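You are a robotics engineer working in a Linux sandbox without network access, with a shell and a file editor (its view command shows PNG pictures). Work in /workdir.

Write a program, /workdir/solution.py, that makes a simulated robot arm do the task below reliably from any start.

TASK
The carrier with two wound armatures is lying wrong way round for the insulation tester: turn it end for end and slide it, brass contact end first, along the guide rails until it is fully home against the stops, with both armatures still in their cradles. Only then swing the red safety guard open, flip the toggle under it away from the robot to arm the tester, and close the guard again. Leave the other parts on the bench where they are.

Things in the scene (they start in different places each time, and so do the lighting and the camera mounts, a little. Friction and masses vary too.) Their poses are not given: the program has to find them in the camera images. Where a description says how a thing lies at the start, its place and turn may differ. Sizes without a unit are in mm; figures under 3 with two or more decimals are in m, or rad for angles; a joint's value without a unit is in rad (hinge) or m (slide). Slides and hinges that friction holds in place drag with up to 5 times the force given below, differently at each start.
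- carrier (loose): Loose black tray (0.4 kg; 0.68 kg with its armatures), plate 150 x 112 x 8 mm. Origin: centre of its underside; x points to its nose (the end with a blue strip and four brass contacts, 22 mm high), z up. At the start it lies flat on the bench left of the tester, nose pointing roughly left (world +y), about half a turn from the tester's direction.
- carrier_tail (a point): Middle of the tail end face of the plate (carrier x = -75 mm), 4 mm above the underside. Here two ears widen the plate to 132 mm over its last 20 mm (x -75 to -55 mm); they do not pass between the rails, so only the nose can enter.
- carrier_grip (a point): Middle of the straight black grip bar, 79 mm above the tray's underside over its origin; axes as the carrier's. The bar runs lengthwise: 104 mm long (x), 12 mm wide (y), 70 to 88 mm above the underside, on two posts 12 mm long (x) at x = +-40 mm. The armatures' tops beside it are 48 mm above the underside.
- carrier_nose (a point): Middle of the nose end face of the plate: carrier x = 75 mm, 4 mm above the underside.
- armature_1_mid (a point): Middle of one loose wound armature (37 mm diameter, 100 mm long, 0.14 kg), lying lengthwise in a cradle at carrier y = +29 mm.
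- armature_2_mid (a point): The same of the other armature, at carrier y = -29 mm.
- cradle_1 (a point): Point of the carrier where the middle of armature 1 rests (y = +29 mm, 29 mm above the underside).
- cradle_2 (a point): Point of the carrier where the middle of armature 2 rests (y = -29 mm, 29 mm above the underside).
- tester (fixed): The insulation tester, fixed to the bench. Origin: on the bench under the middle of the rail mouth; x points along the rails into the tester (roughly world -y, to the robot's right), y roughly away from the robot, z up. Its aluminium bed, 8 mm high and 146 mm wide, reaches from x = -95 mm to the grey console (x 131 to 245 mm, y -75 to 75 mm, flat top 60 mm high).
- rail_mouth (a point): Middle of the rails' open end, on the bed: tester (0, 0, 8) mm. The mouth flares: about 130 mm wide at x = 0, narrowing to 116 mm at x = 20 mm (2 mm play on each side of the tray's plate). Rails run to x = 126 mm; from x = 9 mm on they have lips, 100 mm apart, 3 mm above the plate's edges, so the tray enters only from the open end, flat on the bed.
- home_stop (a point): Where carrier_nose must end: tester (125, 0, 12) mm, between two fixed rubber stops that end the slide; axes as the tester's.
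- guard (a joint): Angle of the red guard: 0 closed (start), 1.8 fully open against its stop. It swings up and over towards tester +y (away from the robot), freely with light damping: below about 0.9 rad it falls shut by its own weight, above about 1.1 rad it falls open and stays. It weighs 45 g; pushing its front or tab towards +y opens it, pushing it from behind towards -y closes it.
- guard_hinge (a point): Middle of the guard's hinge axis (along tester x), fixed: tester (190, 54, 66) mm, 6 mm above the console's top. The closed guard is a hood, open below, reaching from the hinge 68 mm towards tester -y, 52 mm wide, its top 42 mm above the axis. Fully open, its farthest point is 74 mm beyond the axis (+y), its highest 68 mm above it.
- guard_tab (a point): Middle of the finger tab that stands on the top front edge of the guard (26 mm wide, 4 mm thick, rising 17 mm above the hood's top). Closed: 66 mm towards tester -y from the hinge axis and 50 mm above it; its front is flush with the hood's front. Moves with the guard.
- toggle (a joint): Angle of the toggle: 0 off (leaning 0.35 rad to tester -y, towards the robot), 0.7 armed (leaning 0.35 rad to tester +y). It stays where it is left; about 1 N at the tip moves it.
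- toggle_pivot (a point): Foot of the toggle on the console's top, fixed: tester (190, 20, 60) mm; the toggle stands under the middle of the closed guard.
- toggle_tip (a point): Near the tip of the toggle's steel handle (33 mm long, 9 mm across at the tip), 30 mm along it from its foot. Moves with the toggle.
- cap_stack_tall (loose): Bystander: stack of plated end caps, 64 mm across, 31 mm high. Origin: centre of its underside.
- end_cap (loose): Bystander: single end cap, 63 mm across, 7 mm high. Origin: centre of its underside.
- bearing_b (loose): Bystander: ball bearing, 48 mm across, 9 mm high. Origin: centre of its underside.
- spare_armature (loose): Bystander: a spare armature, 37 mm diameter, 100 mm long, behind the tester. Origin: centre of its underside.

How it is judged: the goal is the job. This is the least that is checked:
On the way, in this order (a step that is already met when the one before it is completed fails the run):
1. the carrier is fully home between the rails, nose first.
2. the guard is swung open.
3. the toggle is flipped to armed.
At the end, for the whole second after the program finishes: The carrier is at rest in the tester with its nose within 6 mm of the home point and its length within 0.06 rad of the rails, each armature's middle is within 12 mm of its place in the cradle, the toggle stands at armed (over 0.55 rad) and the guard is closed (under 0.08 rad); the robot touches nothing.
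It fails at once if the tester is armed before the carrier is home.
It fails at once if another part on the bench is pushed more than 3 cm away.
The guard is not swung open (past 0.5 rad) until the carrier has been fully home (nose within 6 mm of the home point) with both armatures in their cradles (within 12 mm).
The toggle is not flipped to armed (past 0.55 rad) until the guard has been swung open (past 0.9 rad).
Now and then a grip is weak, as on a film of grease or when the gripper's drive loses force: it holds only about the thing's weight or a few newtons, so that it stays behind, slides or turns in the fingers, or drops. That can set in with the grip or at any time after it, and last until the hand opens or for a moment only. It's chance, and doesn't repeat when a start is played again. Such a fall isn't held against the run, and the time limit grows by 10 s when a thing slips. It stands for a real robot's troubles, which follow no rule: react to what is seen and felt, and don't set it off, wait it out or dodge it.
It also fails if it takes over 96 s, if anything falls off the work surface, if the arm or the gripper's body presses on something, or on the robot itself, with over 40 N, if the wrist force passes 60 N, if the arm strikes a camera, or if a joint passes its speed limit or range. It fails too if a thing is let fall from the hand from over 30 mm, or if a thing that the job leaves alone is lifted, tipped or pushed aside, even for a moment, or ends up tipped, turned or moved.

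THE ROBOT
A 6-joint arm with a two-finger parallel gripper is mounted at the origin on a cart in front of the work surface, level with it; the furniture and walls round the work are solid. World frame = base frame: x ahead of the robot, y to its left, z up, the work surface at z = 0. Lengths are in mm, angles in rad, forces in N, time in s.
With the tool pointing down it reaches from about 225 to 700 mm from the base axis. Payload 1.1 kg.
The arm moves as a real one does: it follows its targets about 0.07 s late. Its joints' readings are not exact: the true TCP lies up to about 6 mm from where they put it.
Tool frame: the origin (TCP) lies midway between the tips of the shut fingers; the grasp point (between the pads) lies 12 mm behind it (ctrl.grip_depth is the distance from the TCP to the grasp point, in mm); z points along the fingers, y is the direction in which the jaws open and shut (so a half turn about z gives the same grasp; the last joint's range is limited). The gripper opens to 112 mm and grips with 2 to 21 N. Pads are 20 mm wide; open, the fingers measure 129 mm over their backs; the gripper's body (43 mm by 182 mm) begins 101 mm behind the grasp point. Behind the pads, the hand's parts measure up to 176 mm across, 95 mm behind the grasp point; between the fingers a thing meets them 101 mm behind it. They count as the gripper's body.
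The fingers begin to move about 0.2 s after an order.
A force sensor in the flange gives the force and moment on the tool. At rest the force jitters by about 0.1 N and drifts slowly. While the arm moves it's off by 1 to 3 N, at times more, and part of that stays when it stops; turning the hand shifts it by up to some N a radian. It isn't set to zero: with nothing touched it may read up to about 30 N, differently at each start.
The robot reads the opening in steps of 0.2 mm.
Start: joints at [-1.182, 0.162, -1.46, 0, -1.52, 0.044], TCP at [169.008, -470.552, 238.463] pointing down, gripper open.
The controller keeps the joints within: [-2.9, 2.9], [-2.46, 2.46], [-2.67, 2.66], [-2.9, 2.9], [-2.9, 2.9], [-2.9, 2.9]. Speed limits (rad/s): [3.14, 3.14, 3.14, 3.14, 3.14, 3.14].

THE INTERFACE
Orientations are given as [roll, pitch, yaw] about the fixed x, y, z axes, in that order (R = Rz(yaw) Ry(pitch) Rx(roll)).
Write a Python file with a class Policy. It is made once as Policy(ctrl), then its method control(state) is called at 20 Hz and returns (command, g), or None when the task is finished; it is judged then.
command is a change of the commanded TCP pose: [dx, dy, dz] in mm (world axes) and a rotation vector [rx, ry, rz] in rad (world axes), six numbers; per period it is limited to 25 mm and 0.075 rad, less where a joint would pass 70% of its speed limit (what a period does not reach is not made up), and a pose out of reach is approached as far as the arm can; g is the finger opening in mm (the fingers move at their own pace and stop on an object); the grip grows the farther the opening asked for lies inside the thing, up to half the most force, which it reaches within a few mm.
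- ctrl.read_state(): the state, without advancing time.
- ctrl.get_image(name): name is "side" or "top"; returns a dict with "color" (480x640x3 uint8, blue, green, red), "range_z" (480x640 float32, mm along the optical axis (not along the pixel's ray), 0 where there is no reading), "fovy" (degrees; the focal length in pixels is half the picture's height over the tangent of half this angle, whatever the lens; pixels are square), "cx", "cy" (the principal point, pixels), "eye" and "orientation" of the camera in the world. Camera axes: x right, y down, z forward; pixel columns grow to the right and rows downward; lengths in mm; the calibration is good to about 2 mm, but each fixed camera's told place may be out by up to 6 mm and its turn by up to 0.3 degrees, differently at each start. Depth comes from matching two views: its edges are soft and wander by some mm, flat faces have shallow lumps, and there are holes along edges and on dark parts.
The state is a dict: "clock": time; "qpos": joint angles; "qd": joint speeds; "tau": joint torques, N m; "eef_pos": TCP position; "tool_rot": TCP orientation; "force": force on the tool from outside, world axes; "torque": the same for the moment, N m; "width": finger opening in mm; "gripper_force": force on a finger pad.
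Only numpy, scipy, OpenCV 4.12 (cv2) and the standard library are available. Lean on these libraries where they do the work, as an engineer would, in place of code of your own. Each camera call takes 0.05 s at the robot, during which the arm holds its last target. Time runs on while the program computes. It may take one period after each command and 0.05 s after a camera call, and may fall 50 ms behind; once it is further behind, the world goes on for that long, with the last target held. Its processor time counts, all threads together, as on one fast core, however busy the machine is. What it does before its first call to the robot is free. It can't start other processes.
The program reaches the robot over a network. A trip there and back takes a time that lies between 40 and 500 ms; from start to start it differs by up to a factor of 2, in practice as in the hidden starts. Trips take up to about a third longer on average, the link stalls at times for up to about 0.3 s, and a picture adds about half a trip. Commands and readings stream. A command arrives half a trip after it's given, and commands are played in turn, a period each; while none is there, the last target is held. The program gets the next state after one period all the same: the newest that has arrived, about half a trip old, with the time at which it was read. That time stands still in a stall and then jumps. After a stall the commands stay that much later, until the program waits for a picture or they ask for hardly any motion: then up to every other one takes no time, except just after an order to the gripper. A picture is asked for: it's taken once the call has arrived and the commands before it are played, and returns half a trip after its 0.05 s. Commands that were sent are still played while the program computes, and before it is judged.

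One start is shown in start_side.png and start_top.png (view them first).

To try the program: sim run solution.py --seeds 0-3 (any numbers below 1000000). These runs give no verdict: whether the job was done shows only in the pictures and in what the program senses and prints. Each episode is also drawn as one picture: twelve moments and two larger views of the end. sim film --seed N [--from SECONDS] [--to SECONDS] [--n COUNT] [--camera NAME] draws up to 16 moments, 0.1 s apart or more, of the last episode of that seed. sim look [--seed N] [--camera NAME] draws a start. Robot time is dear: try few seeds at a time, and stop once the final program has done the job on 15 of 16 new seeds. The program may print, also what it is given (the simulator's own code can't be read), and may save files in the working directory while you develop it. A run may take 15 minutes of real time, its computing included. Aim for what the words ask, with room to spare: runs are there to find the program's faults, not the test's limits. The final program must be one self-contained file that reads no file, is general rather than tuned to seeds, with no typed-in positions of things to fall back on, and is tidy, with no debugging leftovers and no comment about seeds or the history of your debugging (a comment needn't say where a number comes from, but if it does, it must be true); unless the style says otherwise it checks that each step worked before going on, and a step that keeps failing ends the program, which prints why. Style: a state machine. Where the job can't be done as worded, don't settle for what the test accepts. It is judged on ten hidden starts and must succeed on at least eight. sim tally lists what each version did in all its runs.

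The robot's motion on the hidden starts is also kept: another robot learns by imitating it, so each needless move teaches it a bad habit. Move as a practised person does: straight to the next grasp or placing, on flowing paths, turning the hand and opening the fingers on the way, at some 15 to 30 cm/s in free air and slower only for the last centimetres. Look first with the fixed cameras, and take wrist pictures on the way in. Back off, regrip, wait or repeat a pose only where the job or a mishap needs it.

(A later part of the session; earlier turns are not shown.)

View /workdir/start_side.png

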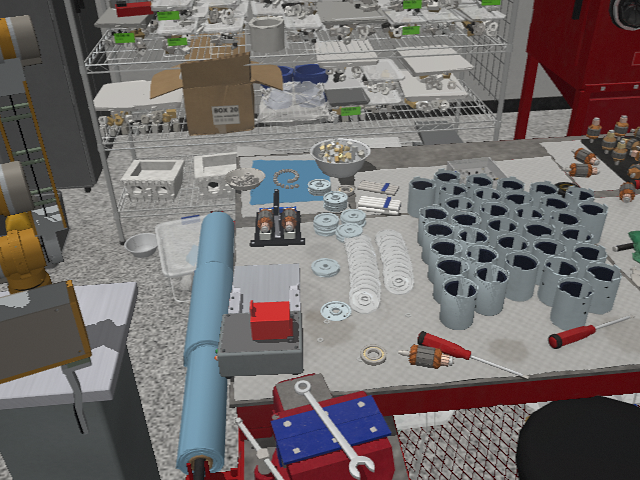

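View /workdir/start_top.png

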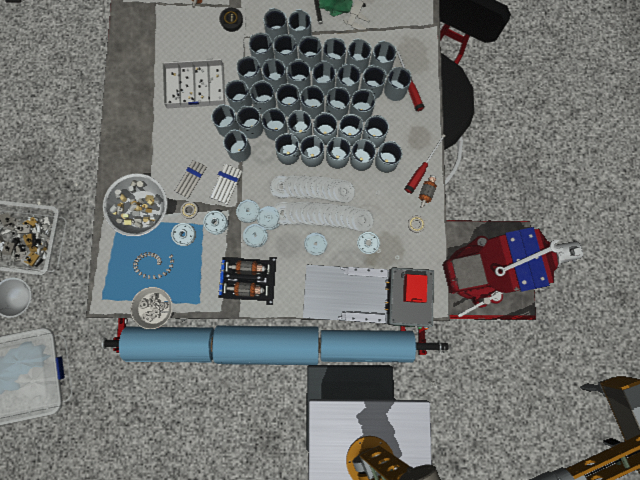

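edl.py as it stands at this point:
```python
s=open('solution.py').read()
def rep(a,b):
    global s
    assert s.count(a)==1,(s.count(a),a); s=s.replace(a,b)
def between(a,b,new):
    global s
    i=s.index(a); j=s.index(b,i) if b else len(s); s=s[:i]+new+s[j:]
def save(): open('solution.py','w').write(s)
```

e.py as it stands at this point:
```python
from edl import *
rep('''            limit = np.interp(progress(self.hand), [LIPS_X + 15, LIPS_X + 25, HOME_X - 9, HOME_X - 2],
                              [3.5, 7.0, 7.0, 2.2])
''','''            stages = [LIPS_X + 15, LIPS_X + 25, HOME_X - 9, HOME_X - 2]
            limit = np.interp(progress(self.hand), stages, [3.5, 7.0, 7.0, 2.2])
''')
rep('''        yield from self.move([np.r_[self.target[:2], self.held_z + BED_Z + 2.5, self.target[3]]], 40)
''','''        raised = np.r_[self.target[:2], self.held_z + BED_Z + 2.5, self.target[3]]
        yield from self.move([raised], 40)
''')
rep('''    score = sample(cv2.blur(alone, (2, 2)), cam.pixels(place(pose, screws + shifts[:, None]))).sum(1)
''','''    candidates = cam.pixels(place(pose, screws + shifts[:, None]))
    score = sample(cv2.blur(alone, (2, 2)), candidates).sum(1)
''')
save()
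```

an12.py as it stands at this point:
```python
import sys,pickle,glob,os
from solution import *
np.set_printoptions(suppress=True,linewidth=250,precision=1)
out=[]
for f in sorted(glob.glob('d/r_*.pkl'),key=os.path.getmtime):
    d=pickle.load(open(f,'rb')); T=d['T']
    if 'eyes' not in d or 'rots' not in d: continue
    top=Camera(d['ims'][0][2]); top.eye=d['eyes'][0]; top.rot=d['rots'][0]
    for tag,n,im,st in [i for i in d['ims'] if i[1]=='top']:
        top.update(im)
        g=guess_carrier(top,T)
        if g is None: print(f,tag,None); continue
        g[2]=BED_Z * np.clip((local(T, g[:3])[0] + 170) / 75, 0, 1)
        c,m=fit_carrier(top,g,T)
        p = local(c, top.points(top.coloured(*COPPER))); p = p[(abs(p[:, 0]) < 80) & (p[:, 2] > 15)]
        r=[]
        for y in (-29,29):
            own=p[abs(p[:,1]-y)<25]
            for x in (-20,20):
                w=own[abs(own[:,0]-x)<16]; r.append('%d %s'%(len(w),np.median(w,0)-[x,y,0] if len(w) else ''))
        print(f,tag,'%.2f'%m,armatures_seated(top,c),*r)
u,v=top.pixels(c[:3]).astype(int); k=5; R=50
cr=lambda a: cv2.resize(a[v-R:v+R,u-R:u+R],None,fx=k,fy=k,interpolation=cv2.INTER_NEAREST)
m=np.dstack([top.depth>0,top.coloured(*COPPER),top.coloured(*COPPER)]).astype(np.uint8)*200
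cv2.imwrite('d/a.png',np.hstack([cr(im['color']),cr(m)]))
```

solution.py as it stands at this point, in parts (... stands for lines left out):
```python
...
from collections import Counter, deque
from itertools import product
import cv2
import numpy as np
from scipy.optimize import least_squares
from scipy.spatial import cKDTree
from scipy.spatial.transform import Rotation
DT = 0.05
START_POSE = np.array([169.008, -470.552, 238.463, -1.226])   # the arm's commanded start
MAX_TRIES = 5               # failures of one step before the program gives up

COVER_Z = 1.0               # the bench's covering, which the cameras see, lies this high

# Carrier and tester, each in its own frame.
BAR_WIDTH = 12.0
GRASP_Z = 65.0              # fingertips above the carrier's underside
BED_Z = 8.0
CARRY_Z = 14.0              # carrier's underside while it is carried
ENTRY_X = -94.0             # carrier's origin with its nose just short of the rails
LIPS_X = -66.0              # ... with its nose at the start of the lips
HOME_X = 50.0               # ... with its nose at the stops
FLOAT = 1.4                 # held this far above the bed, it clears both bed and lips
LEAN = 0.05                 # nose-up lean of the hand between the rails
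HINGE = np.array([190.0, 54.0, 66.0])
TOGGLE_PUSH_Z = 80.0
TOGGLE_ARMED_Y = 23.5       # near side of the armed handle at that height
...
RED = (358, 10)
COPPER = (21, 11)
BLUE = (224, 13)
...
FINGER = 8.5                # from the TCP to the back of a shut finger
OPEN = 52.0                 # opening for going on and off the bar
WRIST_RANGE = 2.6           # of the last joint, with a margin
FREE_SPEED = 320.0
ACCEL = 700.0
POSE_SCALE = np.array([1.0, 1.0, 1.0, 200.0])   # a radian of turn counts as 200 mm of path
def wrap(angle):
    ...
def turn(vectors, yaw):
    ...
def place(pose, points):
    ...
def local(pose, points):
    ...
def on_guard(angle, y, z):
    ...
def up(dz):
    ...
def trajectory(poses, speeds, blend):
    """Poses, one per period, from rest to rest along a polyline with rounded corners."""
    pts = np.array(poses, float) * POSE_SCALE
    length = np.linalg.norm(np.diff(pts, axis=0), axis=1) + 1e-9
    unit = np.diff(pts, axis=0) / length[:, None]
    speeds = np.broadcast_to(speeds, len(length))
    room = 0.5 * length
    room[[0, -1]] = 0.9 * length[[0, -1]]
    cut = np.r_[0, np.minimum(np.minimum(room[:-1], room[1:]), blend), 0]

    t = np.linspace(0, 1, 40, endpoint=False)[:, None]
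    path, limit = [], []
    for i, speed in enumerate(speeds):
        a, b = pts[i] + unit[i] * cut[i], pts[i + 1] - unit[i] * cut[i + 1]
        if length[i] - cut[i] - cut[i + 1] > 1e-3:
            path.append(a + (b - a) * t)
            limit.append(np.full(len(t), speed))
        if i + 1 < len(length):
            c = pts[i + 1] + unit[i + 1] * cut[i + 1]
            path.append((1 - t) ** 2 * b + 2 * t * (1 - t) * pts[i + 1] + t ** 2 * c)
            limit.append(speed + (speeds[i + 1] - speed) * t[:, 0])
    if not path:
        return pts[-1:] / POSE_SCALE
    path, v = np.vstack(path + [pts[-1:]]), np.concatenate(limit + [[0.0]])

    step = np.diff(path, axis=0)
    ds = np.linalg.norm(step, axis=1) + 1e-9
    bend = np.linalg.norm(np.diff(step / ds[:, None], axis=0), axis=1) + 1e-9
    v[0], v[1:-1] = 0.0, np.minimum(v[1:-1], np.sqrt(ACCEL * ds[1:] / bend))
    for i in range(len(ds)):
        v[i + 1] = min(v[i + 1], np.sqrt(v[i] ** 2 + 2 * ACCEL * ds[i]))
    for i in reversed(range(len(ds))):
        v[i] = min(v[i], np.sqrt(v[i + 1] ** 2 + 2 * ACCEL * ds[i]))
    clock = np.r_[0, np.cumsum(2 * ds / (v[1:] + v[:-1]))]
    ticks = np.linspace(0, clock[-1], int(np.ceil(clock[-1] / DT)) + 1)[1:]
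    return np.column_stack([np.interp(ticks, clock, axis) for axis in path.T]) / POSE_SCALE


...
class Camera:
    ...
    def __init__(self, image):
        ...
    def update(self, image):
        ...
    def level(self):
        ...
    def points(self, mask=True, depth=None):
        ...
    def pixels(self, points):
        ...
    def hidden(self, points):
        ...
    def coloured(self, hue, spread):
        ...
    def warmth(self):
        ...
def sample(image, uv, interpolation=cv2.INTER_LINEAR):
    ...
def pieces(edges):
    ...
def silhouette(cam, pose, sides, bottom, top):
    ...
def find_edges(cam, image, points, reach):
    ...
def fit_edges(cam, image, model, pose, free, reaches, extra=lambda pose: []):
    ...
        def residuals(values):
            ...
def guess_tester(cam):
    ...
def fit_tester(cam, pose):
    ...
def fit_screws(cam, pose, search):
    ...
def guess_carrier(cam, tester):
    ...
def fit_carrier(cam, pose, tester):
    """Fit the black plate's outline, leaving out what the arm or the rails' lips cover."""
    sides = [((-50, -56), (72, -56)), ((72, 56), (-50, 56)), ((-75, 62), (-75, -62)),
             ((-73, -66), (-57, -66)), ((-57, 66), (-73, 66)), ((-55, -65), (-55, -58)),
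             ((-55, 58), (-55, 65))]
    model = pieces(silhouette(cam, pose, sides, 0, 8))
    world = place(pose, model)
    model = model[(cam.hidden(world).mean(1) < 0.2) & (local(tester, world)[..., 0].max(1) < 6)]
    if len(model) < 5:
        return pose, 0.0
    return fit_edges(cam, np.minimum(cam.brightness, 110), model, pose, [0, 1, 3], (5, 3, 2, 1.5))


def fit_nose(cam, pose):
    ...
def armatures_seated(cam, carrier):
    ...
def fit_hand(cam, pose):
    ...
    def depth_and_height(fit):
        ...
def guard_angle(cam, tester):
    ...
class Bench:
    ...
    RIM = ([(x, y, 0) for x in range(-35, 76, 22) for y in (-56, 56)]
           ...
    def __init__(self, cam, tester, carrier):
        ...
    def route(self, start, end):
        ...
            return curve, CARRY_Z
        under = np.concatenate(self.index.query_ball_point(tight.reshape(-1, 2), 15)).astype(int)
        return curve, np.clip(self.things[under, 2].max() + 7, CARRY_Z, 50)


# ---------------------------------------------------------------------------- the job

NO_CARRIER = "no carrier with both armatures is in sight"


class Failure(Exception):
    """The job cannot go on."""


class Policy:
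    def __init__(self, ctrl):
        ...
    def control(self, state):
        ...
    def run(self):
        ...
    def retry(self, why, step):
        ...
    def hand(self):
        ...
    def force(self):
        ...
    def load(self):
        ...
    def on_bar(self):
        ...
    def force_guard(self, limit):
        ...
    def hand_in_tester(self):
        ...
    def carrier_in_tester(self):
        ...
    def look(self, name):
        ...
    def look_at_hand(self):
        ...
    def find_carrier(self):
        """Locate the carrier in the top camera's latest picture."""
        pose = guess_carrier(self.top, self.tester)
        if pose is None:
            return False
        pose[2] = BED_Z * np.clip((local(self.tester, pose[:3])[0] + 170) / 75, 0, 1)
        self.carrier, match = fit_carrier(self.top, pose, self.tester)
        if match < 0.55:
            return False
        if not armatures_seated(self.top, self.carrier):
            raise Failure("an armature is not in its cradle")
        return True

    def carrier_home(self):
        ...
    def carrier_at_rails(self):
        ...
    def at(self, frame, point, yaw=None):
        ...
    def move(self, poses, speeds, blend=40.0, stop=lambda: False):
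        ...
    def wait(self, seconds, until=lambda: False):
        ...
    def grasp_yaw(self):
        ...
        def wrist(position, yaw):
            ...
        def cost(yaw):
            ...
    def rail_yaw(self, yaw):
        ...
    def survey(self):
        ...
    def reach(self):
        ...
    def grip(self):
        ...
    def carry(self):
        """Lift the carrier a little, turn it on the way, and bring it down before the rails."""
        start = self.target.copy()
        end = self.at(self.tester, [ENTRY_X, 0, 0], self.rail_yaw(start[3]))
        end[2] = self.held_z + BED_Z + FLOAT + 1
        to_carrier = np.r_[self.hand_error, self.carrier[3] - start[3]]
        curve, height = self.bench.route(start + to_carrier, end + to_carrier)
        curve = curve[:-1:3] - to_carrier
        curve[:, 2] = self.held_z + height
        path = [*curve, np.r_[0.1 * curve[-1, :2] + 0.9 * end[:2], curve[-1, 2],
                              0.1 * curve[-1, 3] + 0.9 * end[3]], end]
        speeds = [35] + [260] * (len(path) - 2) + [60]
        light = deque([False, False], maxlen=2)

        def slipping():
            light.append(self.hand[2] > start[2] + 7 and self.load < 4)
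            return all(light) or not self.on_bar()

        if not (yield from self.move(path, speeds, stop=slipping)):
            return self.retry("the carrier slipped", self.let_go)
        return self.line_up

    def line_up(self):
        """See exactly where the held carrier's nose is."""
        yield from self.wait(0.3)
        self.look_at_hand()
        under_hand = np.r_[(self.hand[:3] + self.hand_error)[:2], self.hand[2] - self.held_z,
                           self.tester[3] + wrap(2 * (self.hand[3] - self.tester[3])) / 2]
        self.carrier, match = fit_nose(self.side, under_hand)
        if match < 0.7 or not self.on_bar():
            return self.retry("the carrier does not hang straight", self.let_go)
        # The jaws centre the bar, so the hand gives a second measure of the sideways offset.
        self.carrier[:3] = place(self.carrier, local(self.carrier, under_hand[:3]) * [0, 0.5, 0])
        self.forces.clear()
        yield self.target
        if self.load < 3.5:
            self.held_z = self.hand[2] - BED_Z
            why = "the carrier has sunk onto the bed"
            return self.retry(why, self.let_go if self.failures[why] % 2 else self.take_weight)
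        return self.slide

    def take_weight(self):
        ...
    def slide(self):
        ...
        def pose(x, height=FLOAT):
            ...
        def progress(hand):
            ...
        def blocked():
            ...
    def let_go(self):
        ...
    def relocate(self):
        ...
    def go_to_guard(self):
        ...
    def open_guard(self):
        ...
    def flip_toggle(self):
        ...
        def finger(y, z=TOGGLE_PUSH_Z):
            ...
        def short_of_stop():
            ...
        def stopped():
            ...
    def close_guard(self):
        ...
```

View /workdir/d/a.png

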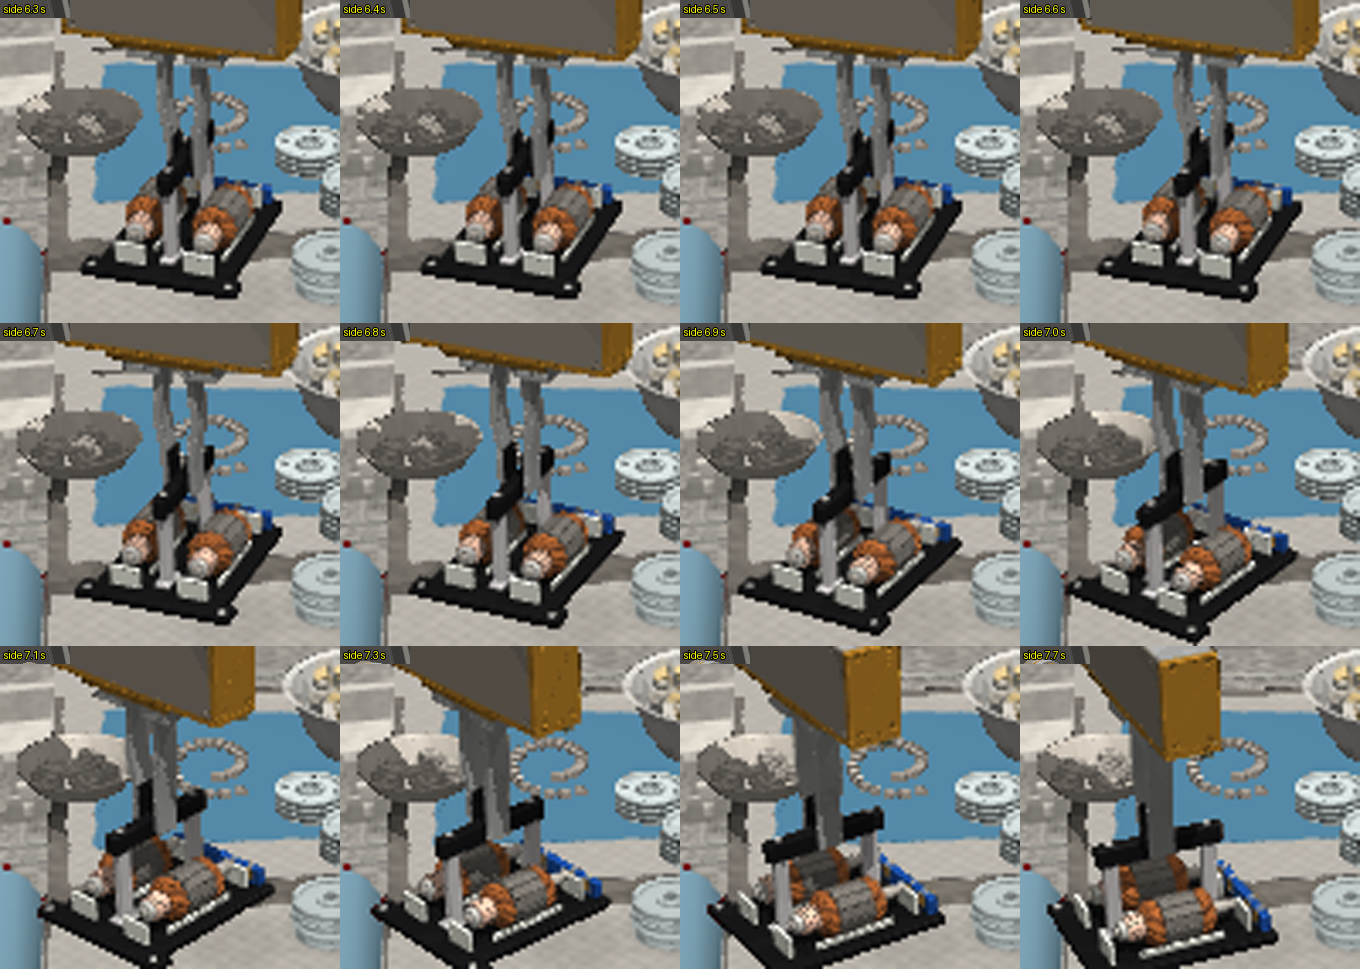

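```bash
cd /workdir && cp solution.py sol_v10.py && cat > e.py <<'E'
from edl import *
rep('''np.sqrt(ACCEL * ds[1:] / bend))''','''np.sqrt(ACCEL * (ds[:-1] + ds[1:]) / 2 / bend))''')
rep('''BAR_WIDTH = 12.0
''','''WEIGHT = 6.7
BAR_WIDTH = 12.0
''')
between('        light = deque([False, False]','    def line_up','''        light, trail = deque([False, False], maxlen=2), deque(maxlen=9)

        def slipping():
            trail.append((self.hand, self.force))
            light.append(self.hand[2] > start[2] + 7 and self.load < 0.7 * WEIGHT)
            return all(light) or not self.on_bar()

        if (yield from self.move(path, speeds, stop=slipping)):
            return self.line_up
        before, free = trail[0]
        if (yield from self.wait(0.4, lambda: np.hypot(*(self.force - free)[:2]) > 4)):
            # It has caught on something and tilted; let go like that, it would shed an armature.
            yield from self.move([np.r_[before[:2], self.target[2], before[3]]], 120)
            yield from self.wait(0.3)
        return self.retry("the carrier slipped", self.let_go)

''')
save()
E
python3 e.py; python3 - <<'E'
import pickle,numpy as np,solution as S,sol_v10 as O
np.set_printoptions(suppress=True,precision=0,linewidth=250)
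d=pickle.load(open('d/r_953.pkl','rb')); T=d['T']
top=S.Camera(d['ims'][0][2]); top.eye=d['eyes'][0]; top.rot=d['rots'][0]
c=S.fit_carrier(top,S.guess_carrier(top,T),T)[0]; b=S.Bench(top,T,c)
end=np.r_[S.place(T,[-94,0,0]),T[3]]
cv,h=b.route(c,end); cv=cv[:-1:3].copy(); cv[:,2]=14
path=[c,*cv,np.r_[.1*cv[-1,:2]+.9*end[:2],14,.1*cv[-1,3]+.9*end[3]],end+S.up(10.4)]; sp=[35]+[260]*(len(path)-3)+[60]
arc=[np.r_[S.on_guard(a,-68,33+13*a),0] for a in np.linspace(0,1.3,7)]
g=[arc[0]-[0,12,0,0],*arc,arc[-1]+[0,12,14,0]]
for M in (O,S):
    for p,s in ((path,sp),(g,[60]+[120]*7)):
        t=M.trajectory(p,s,40); print(len(t),np.linalg.norm(np.diff(t*S.POSE_SCALE,axis=0),axis=1)/.05)
E
cat > low_tail.py <<'E'

_r2=Bench.route; _n=[0]
def _low(s,a,b):
    c,h=_r2(s,a,b); _n[0]+=1
    if _n[0]==1: globals()['WEIGHT']=6.7; return c,7.5
    return c,h
Bench.route=_low
E
cat solution.py dbg_tail.py low_tail.py > low.py; sim run low.py --seeds 207,20,21 | grep -v -e fit_tester -e guard_angle -e fit_nose
```

```text
76 [ 39.  62.  84.  79.  94. 127. 162. 197. 232. 258. 258. 235. 200. 165. 131.  96.  90. 124. 158. 193. 224. 206. 171. 136. 102.  66.  60.  91. 126. 161. 196. 218. 189. 154. 120.  84.  45.  29.  29.  68. 102. 137. 172. 207. 241. 259. 259. 259. 259.
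 240. 205. 171. 135. 101.  69.  76. 111. 146. 181. 216. 249. 259. 259. 259. 259. 259. 259. 255. 226. 191. 156. 121.  87.  52.  17.]
39 [ 50.  67.  79.  95. 112. 118. 111.  79.  45.  42.  75. 107.  92.  58.  36.  64.  98. 105.  71.  39.  52.  86. 111.  85.  51.  42.  74. 107.  99.  65.  38.  61.  94. 105. 112.  85.  51.  17.]
56 [ 39.  61.  83.  79.  92. 124. 158. 193. 227. 255. 257. 257. 257. 257. 257. 257. 257. 257. 257. 257. 257. 257. 257. 257. 257. 257. 257. 257. 257. 257. 257. 257. 257. 257. 257. 257. 257. 257. 257. 257. 257. 257. 257. 257. 257. 257. 257. 253. 223.
 188. 154. 120.  86.  51.  17.]
29 [ 50.  67.  79.  94. 111. 118. 118. 118. 118. 118. 118. 118. 118. 118. 118. 118. 118. 118. 118. 118. 118. 117. 107. 105. 111.  84.  50.  17.]
seed 207: ran (25.32 s, 0.31 s of it while the program computed)
  peaks (forces smoothed over 0.04 s; joint_speed as a share of its limit): {'wrist_N': 13.92, 'joint_speed': 0.36}
  printed:
      0.0 survey
        fit_carrier (array([475.57, 390.59,   0.  ,   1.16]), np.float64(1.0))
      0.0 reach [0. 0. 0.] C [-305.43   47.43    0.    270.97] H [ 547.76 -276.27  235.46] load 4.2
      5.4 grip [-1.18 -4.56  0.64] C [-305.43   47.43    0.    270.97] H [-300.66   45.84   65.26] load 4.8
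      6.1 carry [-1.18 -4.56  0.64] C [-305.43   47.43    0.    270.97] H [-304.75   46.81   64.77] load 0.5
        route 14.0 [-22.5   -0.    -3.81   0.  ]
    10.0 s: the carrier slipped; trying again.
     10.0 let_go [-1.18 -4.56  0.64] C [-305.43   47.43    0.    270.97] H [-199.59   -2.87   71.16] load 5.9
     11.4 relocate [-1.18 -4.56  0.64] C [-305.43   47.43    0.    270.97] H [-200.02   -0.53   64.74] load -0.4
        fit_carrier (array([428.93, 285.72,   0.  ,  -0.22]), np.float64(0.9545454545454546))
     13.4 reach [-1.18 -4.56  0.64] C [-201.52   -1.33    0.    133.05] H [ 30.83 -29.96 175.57] load 0.9
     15.6 grip [-1.18 -4.56  0.64] C [-201.52   -1.33    0.    133.05] H [-201.33   -1.46   64.78] load -0.0
     16.4 carry [-1.18 -4.56  0.64] C [-201.52   -1.33    0.    133.05] H [-200.72   -1.65   64.85] load 0.2
        route 14.0 [-0.48 13.33 -3.84  0.17]
     18.3 line_up [-1.18 -4.56  0.64] C [-201.52   -1.33    0.    133.05] H [-97.09   1.88  80.35] load 6.1
     18.9 slide [-1.41 -5.11  0.87] C [-95.88   0.72  11.29  -0.21] H [-93.25   0.13  76.33] load 6.0
     22.1 go_to_guard [-1.41 -5.11  0.87] C [-95.88   0.72  11.29  -0.21] H [57.09  0.22 75.03] load 2.0
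        fit_carrier (array([424.01,  34.66,   8.  ,  -1.55]), np.float64(0.8))
    Stopped: an armature is not in its cradle.
    d/r_953.pkl
seed 20: ran (34.34 s, 0.53 s of it while the program computed)
  peaks (forces smoothed over 0.04 s; joint_speed as a share of its limit): {'wrist_N': 11.42, 'joint_speed': 0.36}
  printed:
      0.0 survey
        fit_carrier (array([450.54, 424.84,   0.  ,   1.96]), np.float64(1.0))
      0.0 reach [0. 0. 0.] C [-344.26   17.54    0.   -276.76] H [ 546.46 -273.45  235.46] load -2.7
      5.8 grip [ 2.19 -5.58 -0.31] C [-344.26   17.54    0.   -276.76] H [-338.71   19.19   64.35] load -3.0
      6.6 carry [ 2.19 -5.58 -0.31] C [-344.26   17.54    0.   -276.76] H [-345.34   16.28   64.8 ] load 0.5
        route 14.0 [ 1.69 31.44 -3.83  0.44]
    11.0 s: the carrier slipped; trying again.
     11.0 let_go [ 2.19 -5.58 -0.31] C [-344.26   17.54    0.   -276.76] H [-198.66    3.62   71.01] load 5.7
     12.4 relocate [ 2.19 -5.58 -0.31] C [-344.26   17.54    0.   -276.76] H [-199.18    6.19   64.19] load -0.3
        fit_carrier (array([438.62, 279.98,   0.  ,  -0.14]), np.float64(1.0))
     14.4 reach [ 2.19 -5.58 -0.31] C [-199.54    4.04    0.    141.83] H [ 31.58 -29.99 175.55] load 0.7
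     16.6 grip [ 2.19 -5.58 -0.31] C [-199.54    4.04    0.    141.83] H [-199.07    4.07   64.78] load -0.3
     17.4 carry [ 2.19 -5.58 -0.31] C [-199.54    4.04    0.    141.83] H [-199.5     4.35   64.81] load 0.5
        route 14.0 [ 0.4  13.19 -3.83  0.18]
     19.3 line_up [ 2.19 -5.58 -0.31] C [-199.54    4.04    0.    141.83] H [-97.53   1.96  80.29] load 6.3
     20.0 slide [ 0.84 -7.66  1.12] C [-94.65  -0.43  10.98  -0.23] H [-91.76  -1.16  77.09] load 6.1
     23.3 go_to_guard [ 0.84 -7.66  1.12] C [-94.65  -0.43  10.98  -0.23] H [56.09 -0.03 76.43] load 3.1
        fit_carrier (array([436.52,  30.86,   8.  ,  -1.56]), np.float64(1.0))
     25.1 open_guard [ 0.84 -7.66  1.12] C [49.55 -0.76  8.   -0.39] H [190.54 -33.27  99.53] load 0.1
     27.1 flip_toggle [-0.44 -5.72  0.11] C [49.55 -0.76  8.   -0.39] H [187.16  86.3  157.74] load 0.6
     29.3 close_guard [-0.44 -5.72  0.11] C [49.55 -0.76  8.   -0.39] H [190.51  14.94  79.59] load -4.8
    Done: carrier home, tester armed, guard shut.
    d/r_13852.pkl
seed 21: ran (33.16 s, 0.43 s of it while the program computed)
  peaks (forces smoothed over 0.04 s; joint_speed as a share of its limit): {'wrist_N': 16.74, 'joint_speed': 0.38}
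  printed:
      0.0 survey
        fit_carrier (array([484.77, 409.44,   0.  ,   1.11]), np.float64(1.0))
      0.0 reach [0. 0. 0.] C [-321.25   16.98    0.    275.35] H [ 578.05 -232.92  235.46] load 1.0
      5.4 grip [ 0.68 -4.52 -0.98] C [-321.25   16.98    0.    275.35] H [-316.43   17.7    63.75] load 0.7
      6.2 carry [ 0.68 -4.52 -0.98] C [-321.25   16.98    0.    275.35] H [-321.67   14.26   64.72] load 0.2
        route 14.0 [-31.87   0.    -3.8   -0.  ]
    10.3 s: the carrier slipped; trying again.
     10.3 let_go [ 0.68 -4.52 -0.98] C [-321.25   16.98    0.    275.35] H [-204.55  -31.41   70.11] load 6.2
     11.8 relocate [ 0.68 -4.52 -0.98] C [-321.25   16.98    0.    275.35] H [-203.08  -25.54   65.  ] load 0.2
        fit_carrier (array([432.19, 297.24,   0.  ,  -0.28]), np.float64(1.0))
     13.7 reach [ 0.68 -4.52 -0.98] C [-205.47  -27.18    0.    136.49] H [ 27.82 -29.88 175.56] load -0.2
     15.9 grip [ 0.68 -4.52 -0.98] C [-205.47  -27.18    0.    136.49] H [-205.09  -27.13   64.79] load 0.1
     16.7 carry [ 0.68 -4.52 -0.98] C [-205.47  -27.18    0.    136.49] H [-206.14  -26.36   64.83] load 0.3
        route 14.0 [-2.25 14.22 -3.84  0.17]
     18.6 line_up [ 0.68 -4.52 -0.98] C [-205.47  -27.18    0.    136.49] H [-97.51   0.7   80.17] load 6.1
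     19.2 slide [-0.57 -4.56 -0.39] C [-96.25  -0.15  10.89  -0.25] H [-93.51  -0.93  76.27] load 6.6
     22.4 go_to_guard [-0.57 -4.56 -0.39] C [-96.25  -0.15  10.89  -0.25] H [55.77 -0.07 76.12] load 3.1
        fit_carrier (array([439.77,  40.68,   8.  ,  -1.65]), np.float64(1.0))
     24.1 open_guard [-0.57 -4.56 -0.39] C [49.82 -0.71  8.   -0.36] H [190.75 -33.4   99.51] load 0.3
     26.1 flip_toggle [-2.92 -4.5   0.02] C [49.82 -0.71  8.   -0.36] H [190.02  85.03 159.08] load 0.9
     28.2 close_guard [-2.92 -4.5   0.02] C [49.82 -0.71  8.   -0.36] H [190.71  13.66  79.65] load -6.4
    Done: carrier home, tester armed, guard shut.
    d/r_8079.pkl
seed 20 drawn, picture: /workdir/pics/film_76_20.png
seed 21 drawn, picture: /workdir/pics/film_76_21.png
seed 207 drawn, picture: /workdir/pics/film_76_207.png
3 run
```

```bash
cd /workdir && touch d/r_953.pkl && python3 an12.py | tail -3
```

View /workdir/d/a.png

```text
d/r_953.pkl survey 1.00 True 70 [-1.5  1.6 36. ] 52 [ 1.5  1.3 38.4] 75 [-2.4  0.5 40.4] 51 [ 0.5  2.2 39.8]
d/r_953.pkl relocate 0.95 True 68 [-0.9 -2.6 42.4] 60 [ 2.1 -0.4 35.3] 62 [-1.4 -2.2 41.9] 55 [ 2.5 -0.5 43.9]
d/r_953.pkl go_to_guard 0.80 False 72 [-1.1  9.5 39.6] 46 [ 3.4  8.2 38.8] 66 [-0.2  7.  42.1] 51 [ 4.2  9.8 32.9]
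```

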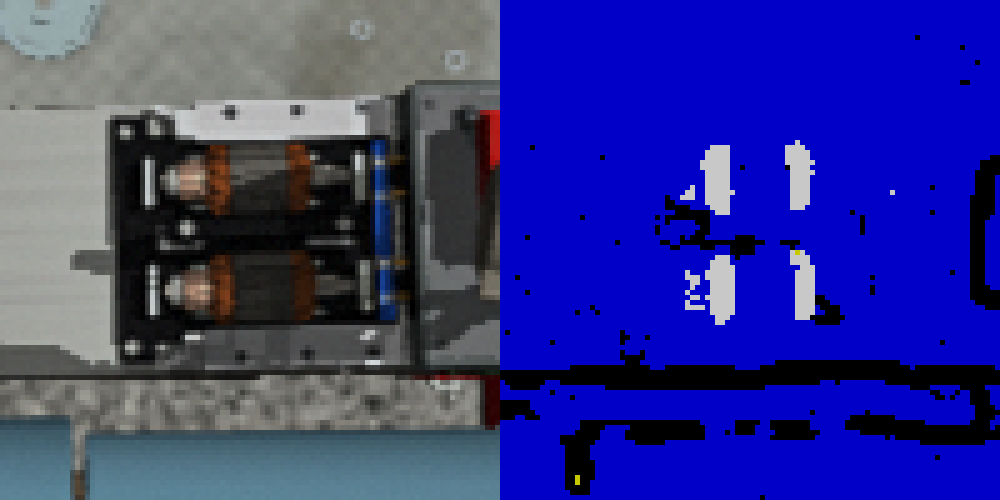

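```bash
cd /workdir && cat > e.py <<'E'
from edl import *
rep('''    model = pieces(silhouette(cam, pose, sides, 0, 8))
    world = place(pose, model)
''','''    x, y, z = local(tester, pose[:3])
    free = [0, 1, 3]
    if x > LIPS_X + 40 and abs(y) < 15 and abs(wrap(pose[3] - tester[3])) < 0.25:
        pose, free = np.r_[place(tester, [x, 0, z]), tester[3]], [1, 3]     # the rails centre it
    model = pieces(silhouette(cam, pose, sides, 0, 8))
    world = place(pose, model)
''')
rep('model, pose, [0, 1, 3], (5, 3, 2, 1.5))','model, pose, free, (5, 3, 2, 1.5))')
rep('''        if match < 0.55:
            return False
        if not armatures_seated(self.top, self.carrier):
            raise Failure("an armature is not in its cradle")
        return True
''','''        return match >= 0.55 and armatures_seated(self.top, self.carrier)
''')
rep('''"""Locate the carrier in the top camera's latest picture."""''','''"""Locate the carrier, with both armatures, in the top camera's latest picture."""''')
rep('"no carrier with both armatures is in sight"','"the carrier is not seen with both armatures in their cradles"')
save()
E
python3 e.py; sed -i "s/print(f,tag,'%.2f'%m,/print(f,tag,local(T,g[:3])[:2],local(T,c[:3])[:2],'%.3f'%wrap(c[3]-T[3]),'%.2f'%m,/; s/,\*r)/)/" an12.py; python3 an12.py | grep -v survey
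```

```text
d/r_6515.pkl land None
d/r_6515.pkl relocate [43.2 -2.8] [45.5 -0. ] 0.004 1.00 True
d/r_6515.pkl go_to_guard [47.9 -5.1] [50.9 -0. ] -0.002 1.00 True
d/r_5885.pkl go_to_guard [48.8 -4.2] [50.1 -0. ] -0.000 1.00 True
d/r_488.pkl go_to_guard [50.8 -2.5] [51.6  0.1] 0.015 1.00 True
d/r_1821.pkl relocate [ 1.8 -4.1] [ 2.2 -0. ] 0.026 0.86 True
d/r_1821.pkl relocate [6.2 1.3] [6. 0.] 0.016 1.00 True
d/r_1821.pkl go_to_guard [50.  -2.9] [50.8 -0.1] 0.019 1.00 True
d/r_2799.pkl go_to_guard [48.  -3.2] [50.7  0.1] 0.003 0.90 True
d/r_14714.pkl go_to_guard [48.4 -4.9] [50.8  0.2] 0.007 0.90 True
d/r_3487.pkl slide [-41.8  -3.6] [-40.9  -1.9] 0.021 1.00 True
d/r_6441.pkl slide [-42.5  -0.4] [-39.6  -2. ] 0.002 1.00 True
d/r_6456.pkl go_to_guard [47.9 -2.4] [50.5 -0.2] 0.010 0.90 True
d/r_9726.pkl relocate [-18.3   0.1] [-16.3   0.2] 0.010 1.00 True
d/r_9726.pkl go_to_guard [47.9 -0.9] [50.6  0.2] -0.003 1.00 True
d/r_4223.pkl relocate [-182.1  -30.5] [-181.8  -29.7] 1.046 1.00 True
d/r_4223.pkl go_to_guard [48.   4.9] [49.5  0.1] 0.007 0.90 True
d/r_5200.pkl relocate [-127.     6.5] [-123.2    6.3] 0.723 0.95 True
d/r_5200.pkl go_to_guard [47.9  4.4] [50.8  0.2] 0.006 0.90 True
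d/r_280.pkl relocate [-201.    22.1] [-202.9   23.9] 1.849 1.00 True
d/r_280.pkl go_to_guard [50.3 -4. ] [52.  -0.1] 0.004 0.80 True
d/r_3216.pkl relocate [-270.8  -25.2] [-271.5  -23.3] 2.541 1.00 True
d/r_3216.pkl go_to_guard [47.2 -4.2] [51.   0.2] 0.004 1.00 True
d/r_8042.pkl relocate [-88.5   2.3] [-86.8   1.2] 0.004 0.95 True
d/r_8042.pkl go_to_guard [48.9 -3.1] [49.8 -0.1] 0.015 1.00 True
d/r_2784.pkl relocate [-62.1   0.4] [-59.1   1.1] -0.006 1.00 True
d/r_2784.pkl go_to_guard [48.  -3.9] [51.2  0.3] 0.000 0.80 True
d/r_7170.pkl go_to_guard [48.5  5.6] [50.8  0.1] -0.008 0.90 True
d/r_6932.pkl relocate [-169.7  -17.5] [-170.4  -15.8] 1.240 1.00 True
d/r_6932.pkl go_to_guard [48.8 -2.7] [50.6  0. ] 0.007 1.00 True
d/r_16249.pkl relocate [-128.4  -10. ] [-126.3  -10. ] 0.764 1.00 True
d/r_16249.pkl go_to_guard [47.6  5.7] [50.2  0. ] -0.020 1.00 True
d/r_5312.pkl go_to_guard [40.8  4.9] [43.3  0.2] -0.005 1.00 True
d/r_5312.pkl go_to_guard [49.3 -3.3] [50.8  0.1] -0.004 1.00 True
d/r_8079.pkl relocate [-206.6  -29. ] [-205.5  -27.2] 1.365 1.00 True
d/r_8079.pkl go_to_guard [50.4 -4.3] [49.8 -0. ] 0.000 1.00 True
d/r_13852.pkl relocate [-198.3    3.1] [-199.5    4. ] 1.418 1.00 True
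d/r_13852.pkl go_to_guard [50.  -3.6] [49.6  0. ] 0.001 1.00 True
d/r_953.pkl relocate [-202.6   -2.2] [-201.5   -1.3] 1.331 0.95 True
d/r_953.pkl go_to_guard [49.2 -1.7] [49.3 -0. ] 0.006 1.00 True
```

```bash
cd /workdir && awk 'length>100{print FNR": "length}' solution.py; md5sum solution.py; sim run solution.py --seeds 210-213 | grep -v printed; sim run solution.py --seeds 214-217 | grep -v printed
```

```text
a25ffa2b079714ccc6212b6841e28546  solution.py
seed 210: ran (25.0 s, 0.21 s of it while the program computed)
  peaks (forces smoothed over 0.04 s; joint_speed as a share of its limit): {'wrist_N': 13.38, 'joint_speed': 0.38}
    Done: carrier home, tester armed, guard shut.
seed 211: ran (24.43 s, 0.21 s of it while the program computed)
  peaks (forces smoothed over 0.04 s; joint_speed as a share of its limit): {'wrist_N': 11.45, 'joint_speed': 0.41}
    Done: carrier home, tester armed, guard shut.
seed 212: ran (24.27 s, 0.24 s of it while the program computed)
  peaks (forces smoothed over 0.04 s; joint_speed as a share of its limit): {'wrist_N': 9.34, 'joint_speed': 0.37}
    Done: carrier home, tester armed, guard shut.
seed 213: ran (24.21 s, 0.19 s of it while the program computed)
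  peaks (forces smoothed over 0.04 s; joint_speed as a share of its limit): {'wrist_N': 12.1, 'joint_speed': 0.35}
    Done: carrier home, tester armed, guard shut.
seed 210 drawn, picture: /workdir/pics/film_80_210.png
seed 211 drawn, picture: /workdir/pics/film_80_211.png
seed 212 drawn, picture: /workdir/pics/film_80_212.png
seed 213 drawn, picture: /workdir/pics/film_80_213.png
4 run
seed 214: ran (23.5 s, 0.21 s of it while the program computed)
  peaks (forces smoothed over 0.04 s; joint_speed as a share of its limit): {'wrist_N': 9.97, 'joint_speed': 0.38}
    Done: carrier home, tester armed, guard shut.
seed 215: ran (24.33 s, 0.25 s of it while the program computed)
  peaks (forces smoothed over 0.04 s; joint_speed as a share of its limit): {'wrist_N': 11.27, 'joint_speed': 0.36}
    Done: carrier home, tester armed, guard shut.
seed 216: ran (23.87 s, 0.26 s of it while the program computed)
  peaks (forces smoothed over 0.04 s; joint_speed as a share of its limit): {'wrist_N': 12.08, 'joint_speed': 0.38}
    Done: carrier home, tester armed, guard shut.
seed 217: ran (23.99 s, 0.29 s of it while the program computed)
  peaks (forces smoothed over 0.04 s; joint_speed as a share of its limit): {'wrist_N': 12.58, 'joint_speed': 0.42}
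    Done: carrier home, tester armed, guard shut.
seed 214 drawn, picture: /workdir/pics/film_84_214.png
seed 215 drawn, picture: /workdir/pics/film_84_215.png
seed 216 drawn, picture: /workdir/pics/film_84_216.png
seed 217 drawn, picture: /workdir/pics/film_84_217.png
4 run
```

```bash
cd /workdir && sim run solution.py --seeds 218-221 | grep -v printed; sim run solution.py --seeds 222-225 | grep -v printed
```

```text
seed 218: ran (24.53 s, 0.24 s of it while the program computed)
  peaks (forces smoothed over 0.04 s; joint_speed as a share of its limit): {'wrist_N': 12.68, 'joint_speed': 0.36}
    Done: carrier home, tester armed, guard shut.
seed 219: ran (25.15 s, 0.25 s of it while the program computed)
  peaks (forces smoothed over 0.04 s; joint_speed as a share of its limit): {'wrist_N': 13.06, 'joint_speed': 0.35}
    Done: carrier home, tester armed, guard shut.
seed 220: ran (26.04 s, 0.23 s of it while the program computed)
  peaks (forces smoothed over 0.04 s; joint_speed as a share of its limit): {'wrist_N': 12.54, 'joint_speed': 0.38}
    Done: carrier home, tester armed, guard shut.
seed 221: ran (24.06 s, 0.24 s of it while the program computed)
  peaks (forces smoothed over 0.04 s; joint_speed as a share of its limit): {'wrist_N': 10.54, 'joint_speed': 0.35}
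    Done: carrier home, tester armed, guard shut.
seed 218 drawn, picture: /workdir/pics/film_88_218.png
seed 219 drawn, picture: /workdir/pics/film_88_219.png
seed 220 drawn, picture: /workdir/pics/film_88_220.png
seed 221 drawn, picture: /workdir/pics/film_88_221.png
4 run
seed 222: ran (23.55 s, 0.2 s of it while the program computed)
  peaks (forces smoothed over 0.04 s; joint_speed as a share of its limit): {'wrist_N': 12.36, 'joint_speed': 0.39}
    Done: carrier home, tester armed, guard shut.
seed 223: ran (25.02 s, 0.26 s of it while the program computed)
  peaks (forces smoothed over 0.04 s; joint_speed as a share of its limit): {'wrist_N': 10.49, 'joint_speed': 0.38}
    Done: carrier home, tester armed, guard shut.
seed 224: ran (23.53 s, 0.21 s of it while the program computed)
  peaks (forces smoothed over 0.04 s; joint_speed as a share of its limit): {'wrist_N': 10.85, 'joint_speed': 0.39}
    Done: carrier home, tester armed, guard shut.
seed 225: ran (25.55 s, 0.24 s of it while the program computed)
  peaks (forces smoothed over 0.04 s; joint_speed as a share of its limit): {'wrist_N': 15.23, 'joint_speed': 0.38}
    10.4 s: the carrier has sunk onto the bed; trying again.
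    Done: carrier home, tester armed, guard shut.
seed 222 drawn, picture: /workdir/pics/film_92_222.png
seed 223 drawn, picture: /workdir/pics/film_92_223.png
seed 224 drawn, picture: /workdir/pics/film_92_224.png
seed 225 drawn, picture: /workdir/pics/film_92_225.png
4 run
```

```bash
cd /workdir && cat > chk.py <<'E'
import subprocess,cv2,numpy as np,glob
T=dict(zip(range(210,226),[25,24.43,24.27,24.21,23.5,24.33,23.87,23.99,24.53,25.15,26.04,24.06,23.55,25.02,23.53,25.55]))
def film(s,a,b,cam):
    o=subprocess.run(f'sim film --seed {s} --from {a:.1f} --to {b:.1f} --n 4 --camera {cam}',shell=True,capture_output=True,text=True).stdout
    im=cv2.imread(o.split()[-1]); h,w=im.shape[0]//2,im.shape[1]//2
    return [im[r*h:(r+1)*h,c*w:(c+1)*w] for r in range(2) for c in range(2)]
A=[];B=[]
for s,t in T.items():
    f=film(s,0,t-0.06,'top'); a,b=f[0],f[3]
    d=np.abs(a.astype(int)-b).max(2)>30; o=b.copy(); o[d]=0.6*o[d]+0.4*np.array([255,0,255])
    x=cv2.resize(o[140:320,110:440],None,fx=1.1,fy=1.1); cv2.putText(x,str(s),(2,14),0,.5,(0,0,255),2); A.append(x)
    g=film(s,t-5.6,t-2.3,'side')
    for k in (0,3):
        x=cv2.resize(g[k][245:345,215:315],None,fx=1.8,fy=1.8,interpolation=cv2.INTER_CUBIC); cv2.putText(x,str(s),(2,14),0,.5,(0,255,255),2); B.append(x)
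cv2.imwrite('d/a.png',np.vstack([np.hstack(A[i:i+4]) for i in range(0,16,4)]))
cv2.imwrite('d/b.png',np.vstack([np.hstack(B[i:i+8]) for i in range(0,32,8)]))
E
python3 chk.py; sim tally | tail -12
```

View /workdir/d/a.png

View /workdir/d/b.png

```text
version 21, dbg.py: 1 runs, on seeds 16; peak wrist force 11 N, highest fall 3 mm, largest shift of a thing to be left alone 0 mm
version 22, inj_17.py: 1 runs, on seeds 17; peak wrist force 8 N, highest fall 5 mm, largest shift of a thing to be left alone 0 mm
version 23, inj_18.py: 1 runs, on seeds 18; peak wrist force 16 N, highest fall 6 mm, largest shift of a thing to be left alone 0 mm
version 24, dbg.py: 1 runs, on seeds 16; peak wrist force 11 N, highest fall 0 mm, largest shift of a thing to be left alone 0 mm
version 25, inj_19.py: 1 runs, on seeds 19; peak wrist force 11 N, highest fall 0 mm, largest shift of a thing to be left alone 0 mm
version 26, inj_18.py: 1 runs, on seeds 18; peak wrist force 13 N, highest fall 5 mm, largest shift of a thing to be left alone 0 mm
version 27, inj_17.py: 1 runs, on seeds 17; peak wrist force 12 N, highest fall 4 mm, largest shift of a thing to be left alone 0 mm
version 28, inj_19.py: 1 runs, on seeds 19; peak wrist force 11 N, highest fall 0 mm, largest shift of a thing to be left alone 0 mm
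version 29, solution.py: 8 runs, on seeds 200-207; peak wrist force 15 N, highest fall 0 mm, largest shift of a thing to be left alone 0 mm
version 30, dbg.py: 1 runs, on seeds 207; peak wrist force 10 N, highest fall 4 mm, largest shift of a thing to be left alone 0 mm
version 31, low.py: 3 runs, on seeds 20-21,207; peak wrist force 17 N, highest fall 0 mm, largest shift of a thing to be left alone 0 mm
version 32, solution.py as it stands: 16 runs, on seeds 210-225; peak wrist force 15 N, highest fall 0 mm, largest shift of a thing to be left alone 0 mm
```

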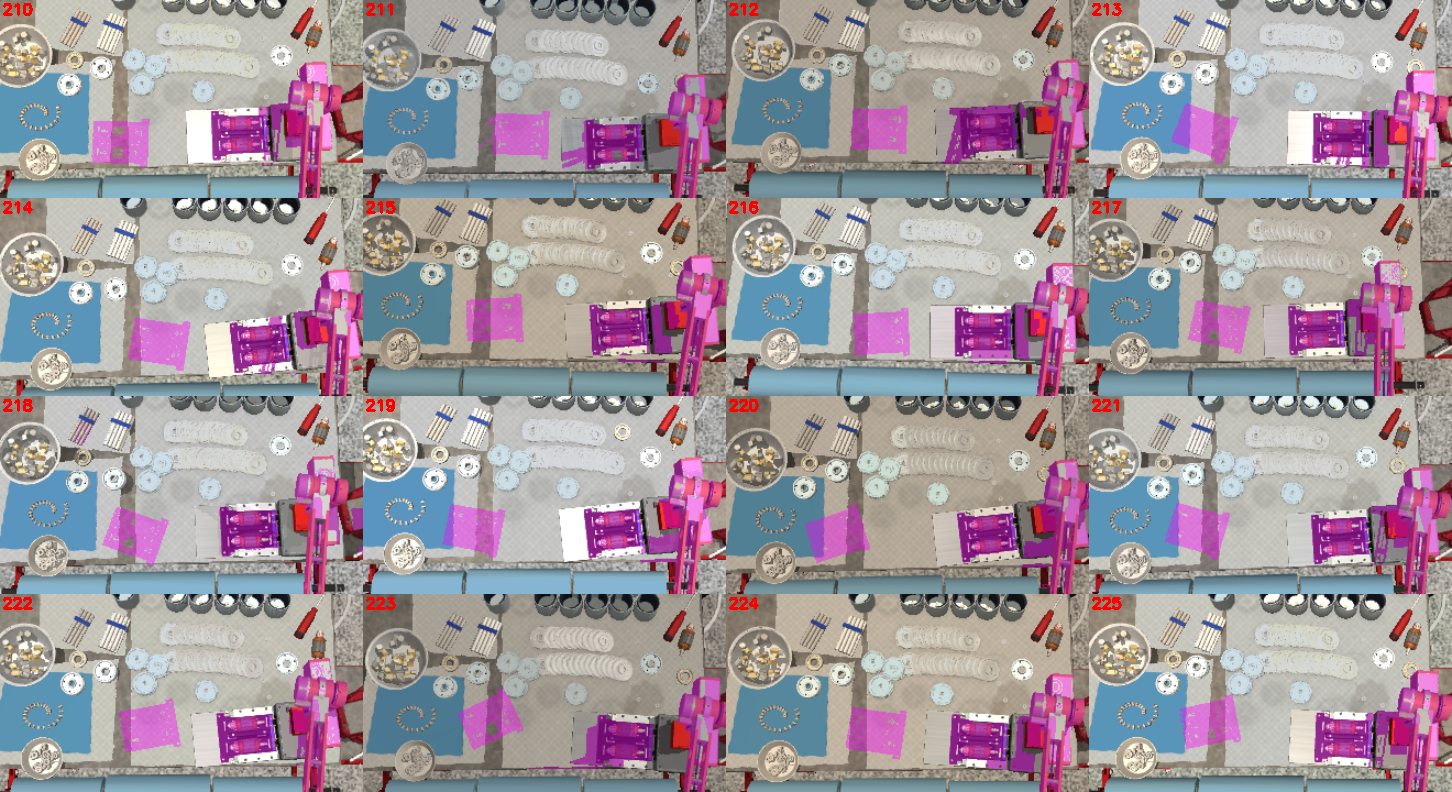

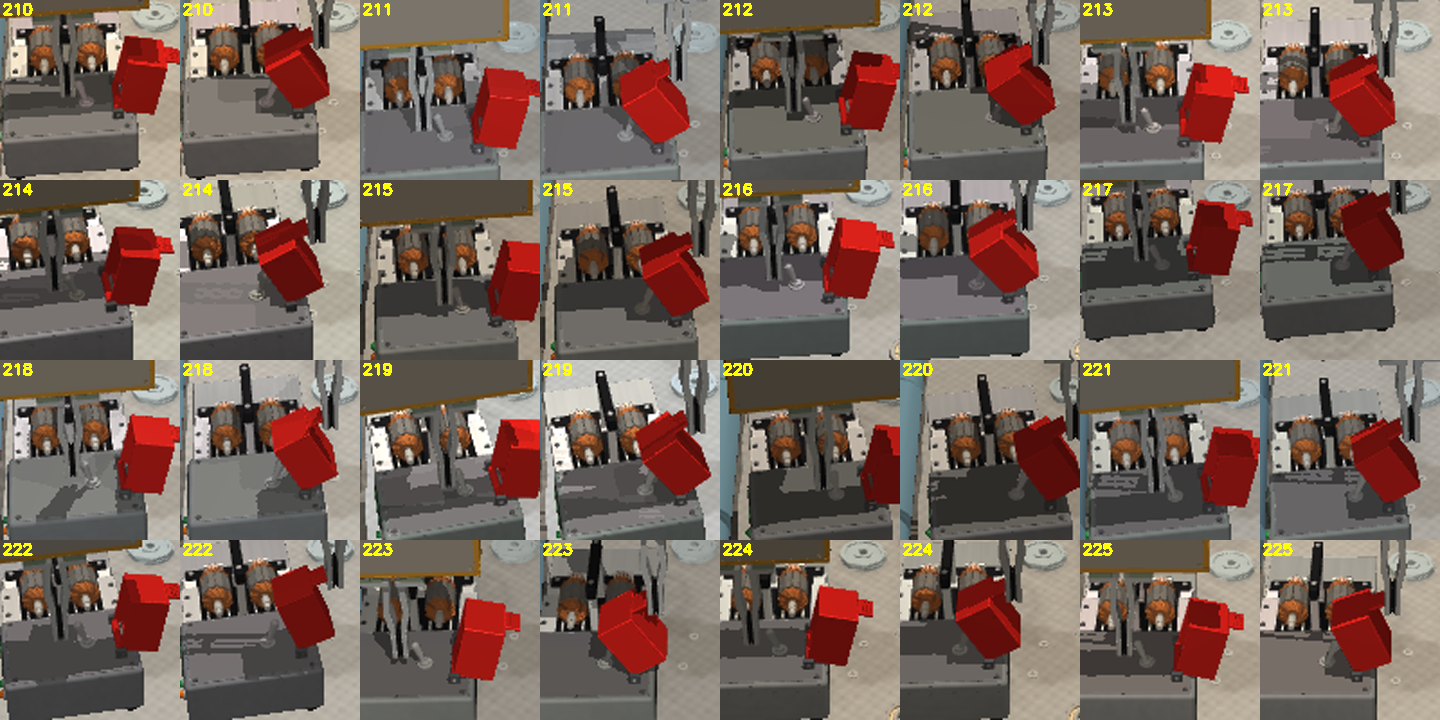

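```bash
cd /workdir && sim tally | head -22 | cut -c1-190; md5sum solution.py; grep -nE 'open\(|pickle|seed|debug' solution.py; sed -n '/def carry(self)/,/def line_up/p' solution.py
```

```text
versions 1-20: 56 runs
version 21, dbg.py: 1 runs, on seeds 16; peak wrist force 11 N, highest fall 3 mm, largest shift of a thing to be left alone 0 mm
version 22, inj_17.py: 1 runs, on seeds 17; peak wrist force 8 N, highest fall 5 mm, largest shift of a thing to be left alone 0 mm
version 23, inj_18.py: 1 runs, on seeds 18; peak wrist force 16 N, highest fall 6 mm, largest shift of a thing to be left alone 0 mm
version 24, dbg.py: 1 runs, on seeds 16; peak wrist force 11 N, highest fall 0 mm, largest shift of a thing to be left alone 0 mm
version 25, inj_19.py: 1 runs, on seeds 19; peak wrist force 11 N, highest fall 0 mm, largest shift of a thing to be left alone 0 mm
version 26, inj_18.py: 1 runs, on seeds 18; peak wrist force 13 N, highest fall 5 mm, largest shift of a thing to be left alone 0 mm
version 27, inj_17.py: 1 runs, on seeds 17; peak wrist force 12 N, highest fall 4 mm, largest shift of a thing to be left alone 0 mm
version 28, inj_19.py: 1 runs, on seeds 19; peak wrist force 11 N, highest fall 0 mm, largest shift of a thing to be left alone 0 mm
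version 29, solution.py: 8 runs, on seeds 200-207; peak wrist force 15 N, highest fall 0 mm, largest shift of a thing to be left alone 0 mm
version 30, dbg.py: 1 runs, on seeds 207; peak wrist force 10 N, highest fall 4 mm, largest shift of a thing to be left alone 0 mm
version 31, low.py: 3 runs, on seeds 20-21,207; peak wrist force 17 N, highest fall 0 mm, largest shift of a thing to be left alone 0 mm
version 32, solution.py as it stands: 16 runs, on seeds 210-225; peak wrist force 15 N, highest fall 0 mm, largest shift of a thing to be left alone 0 mm
a25ffa2b079714ccc6212b6841e28546  solution.py
    def carry(self):
        """Lift the carrier a little, turn it on the way, and bring it down before the rails."""
        start = self.target.copy()
        end = self.at(self.tester, [ENTRY_X, 0, 0], self.rail_yaw(start[3]))
        end[2] = self.held_z + BED_Z + FLOAT + 1
        to_carrier = np.r_[self.hand_error, self.carrier[3] - start[3]]
        curve, height = self.bench.route(start + to_carrier, end + to_carrier)
        curve = curve[:-1:3] - to_carrier
        curve[:, 2] = self.held_z + height
        path = [*curve, np.r_[0.1 * curve[-1, :2] + 0.9 * end[:2], curve[-1, 2],
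                              0.1 * curve[-1, 3] + 0.9 * end[3]], end]
        speeds = [35] + [260] * (len(path) - 2) + [60]
        light, trail = deque([False, False], maxlen=2), deque(maxlen=9)

        def slipping():
            trail.append((self.hand, self.force))
            light.append(self.hand[2] > start[2] + 7 and self.load < 0.7 * WEIGHT)
            return all(light) or not self.on_bar()

        if (yield from self.move(path, speeds, stop=slipping)):
            return self.line_up
        before, free = trail[0]
        if (yield from self.wait(0.4, lambda: np.hypot(*(self.force - free)[:2]) > 4)):
            # It has caught on something and tilted; let go like that, it would shed an armature.
            yield from self.move([np.r_[before[:2], self.target[2], before[3]]], 120)
            yield from self.wait(0.3)
        return self.retry("the carrier slipped", self.let_go)

    def line_up(self):
```

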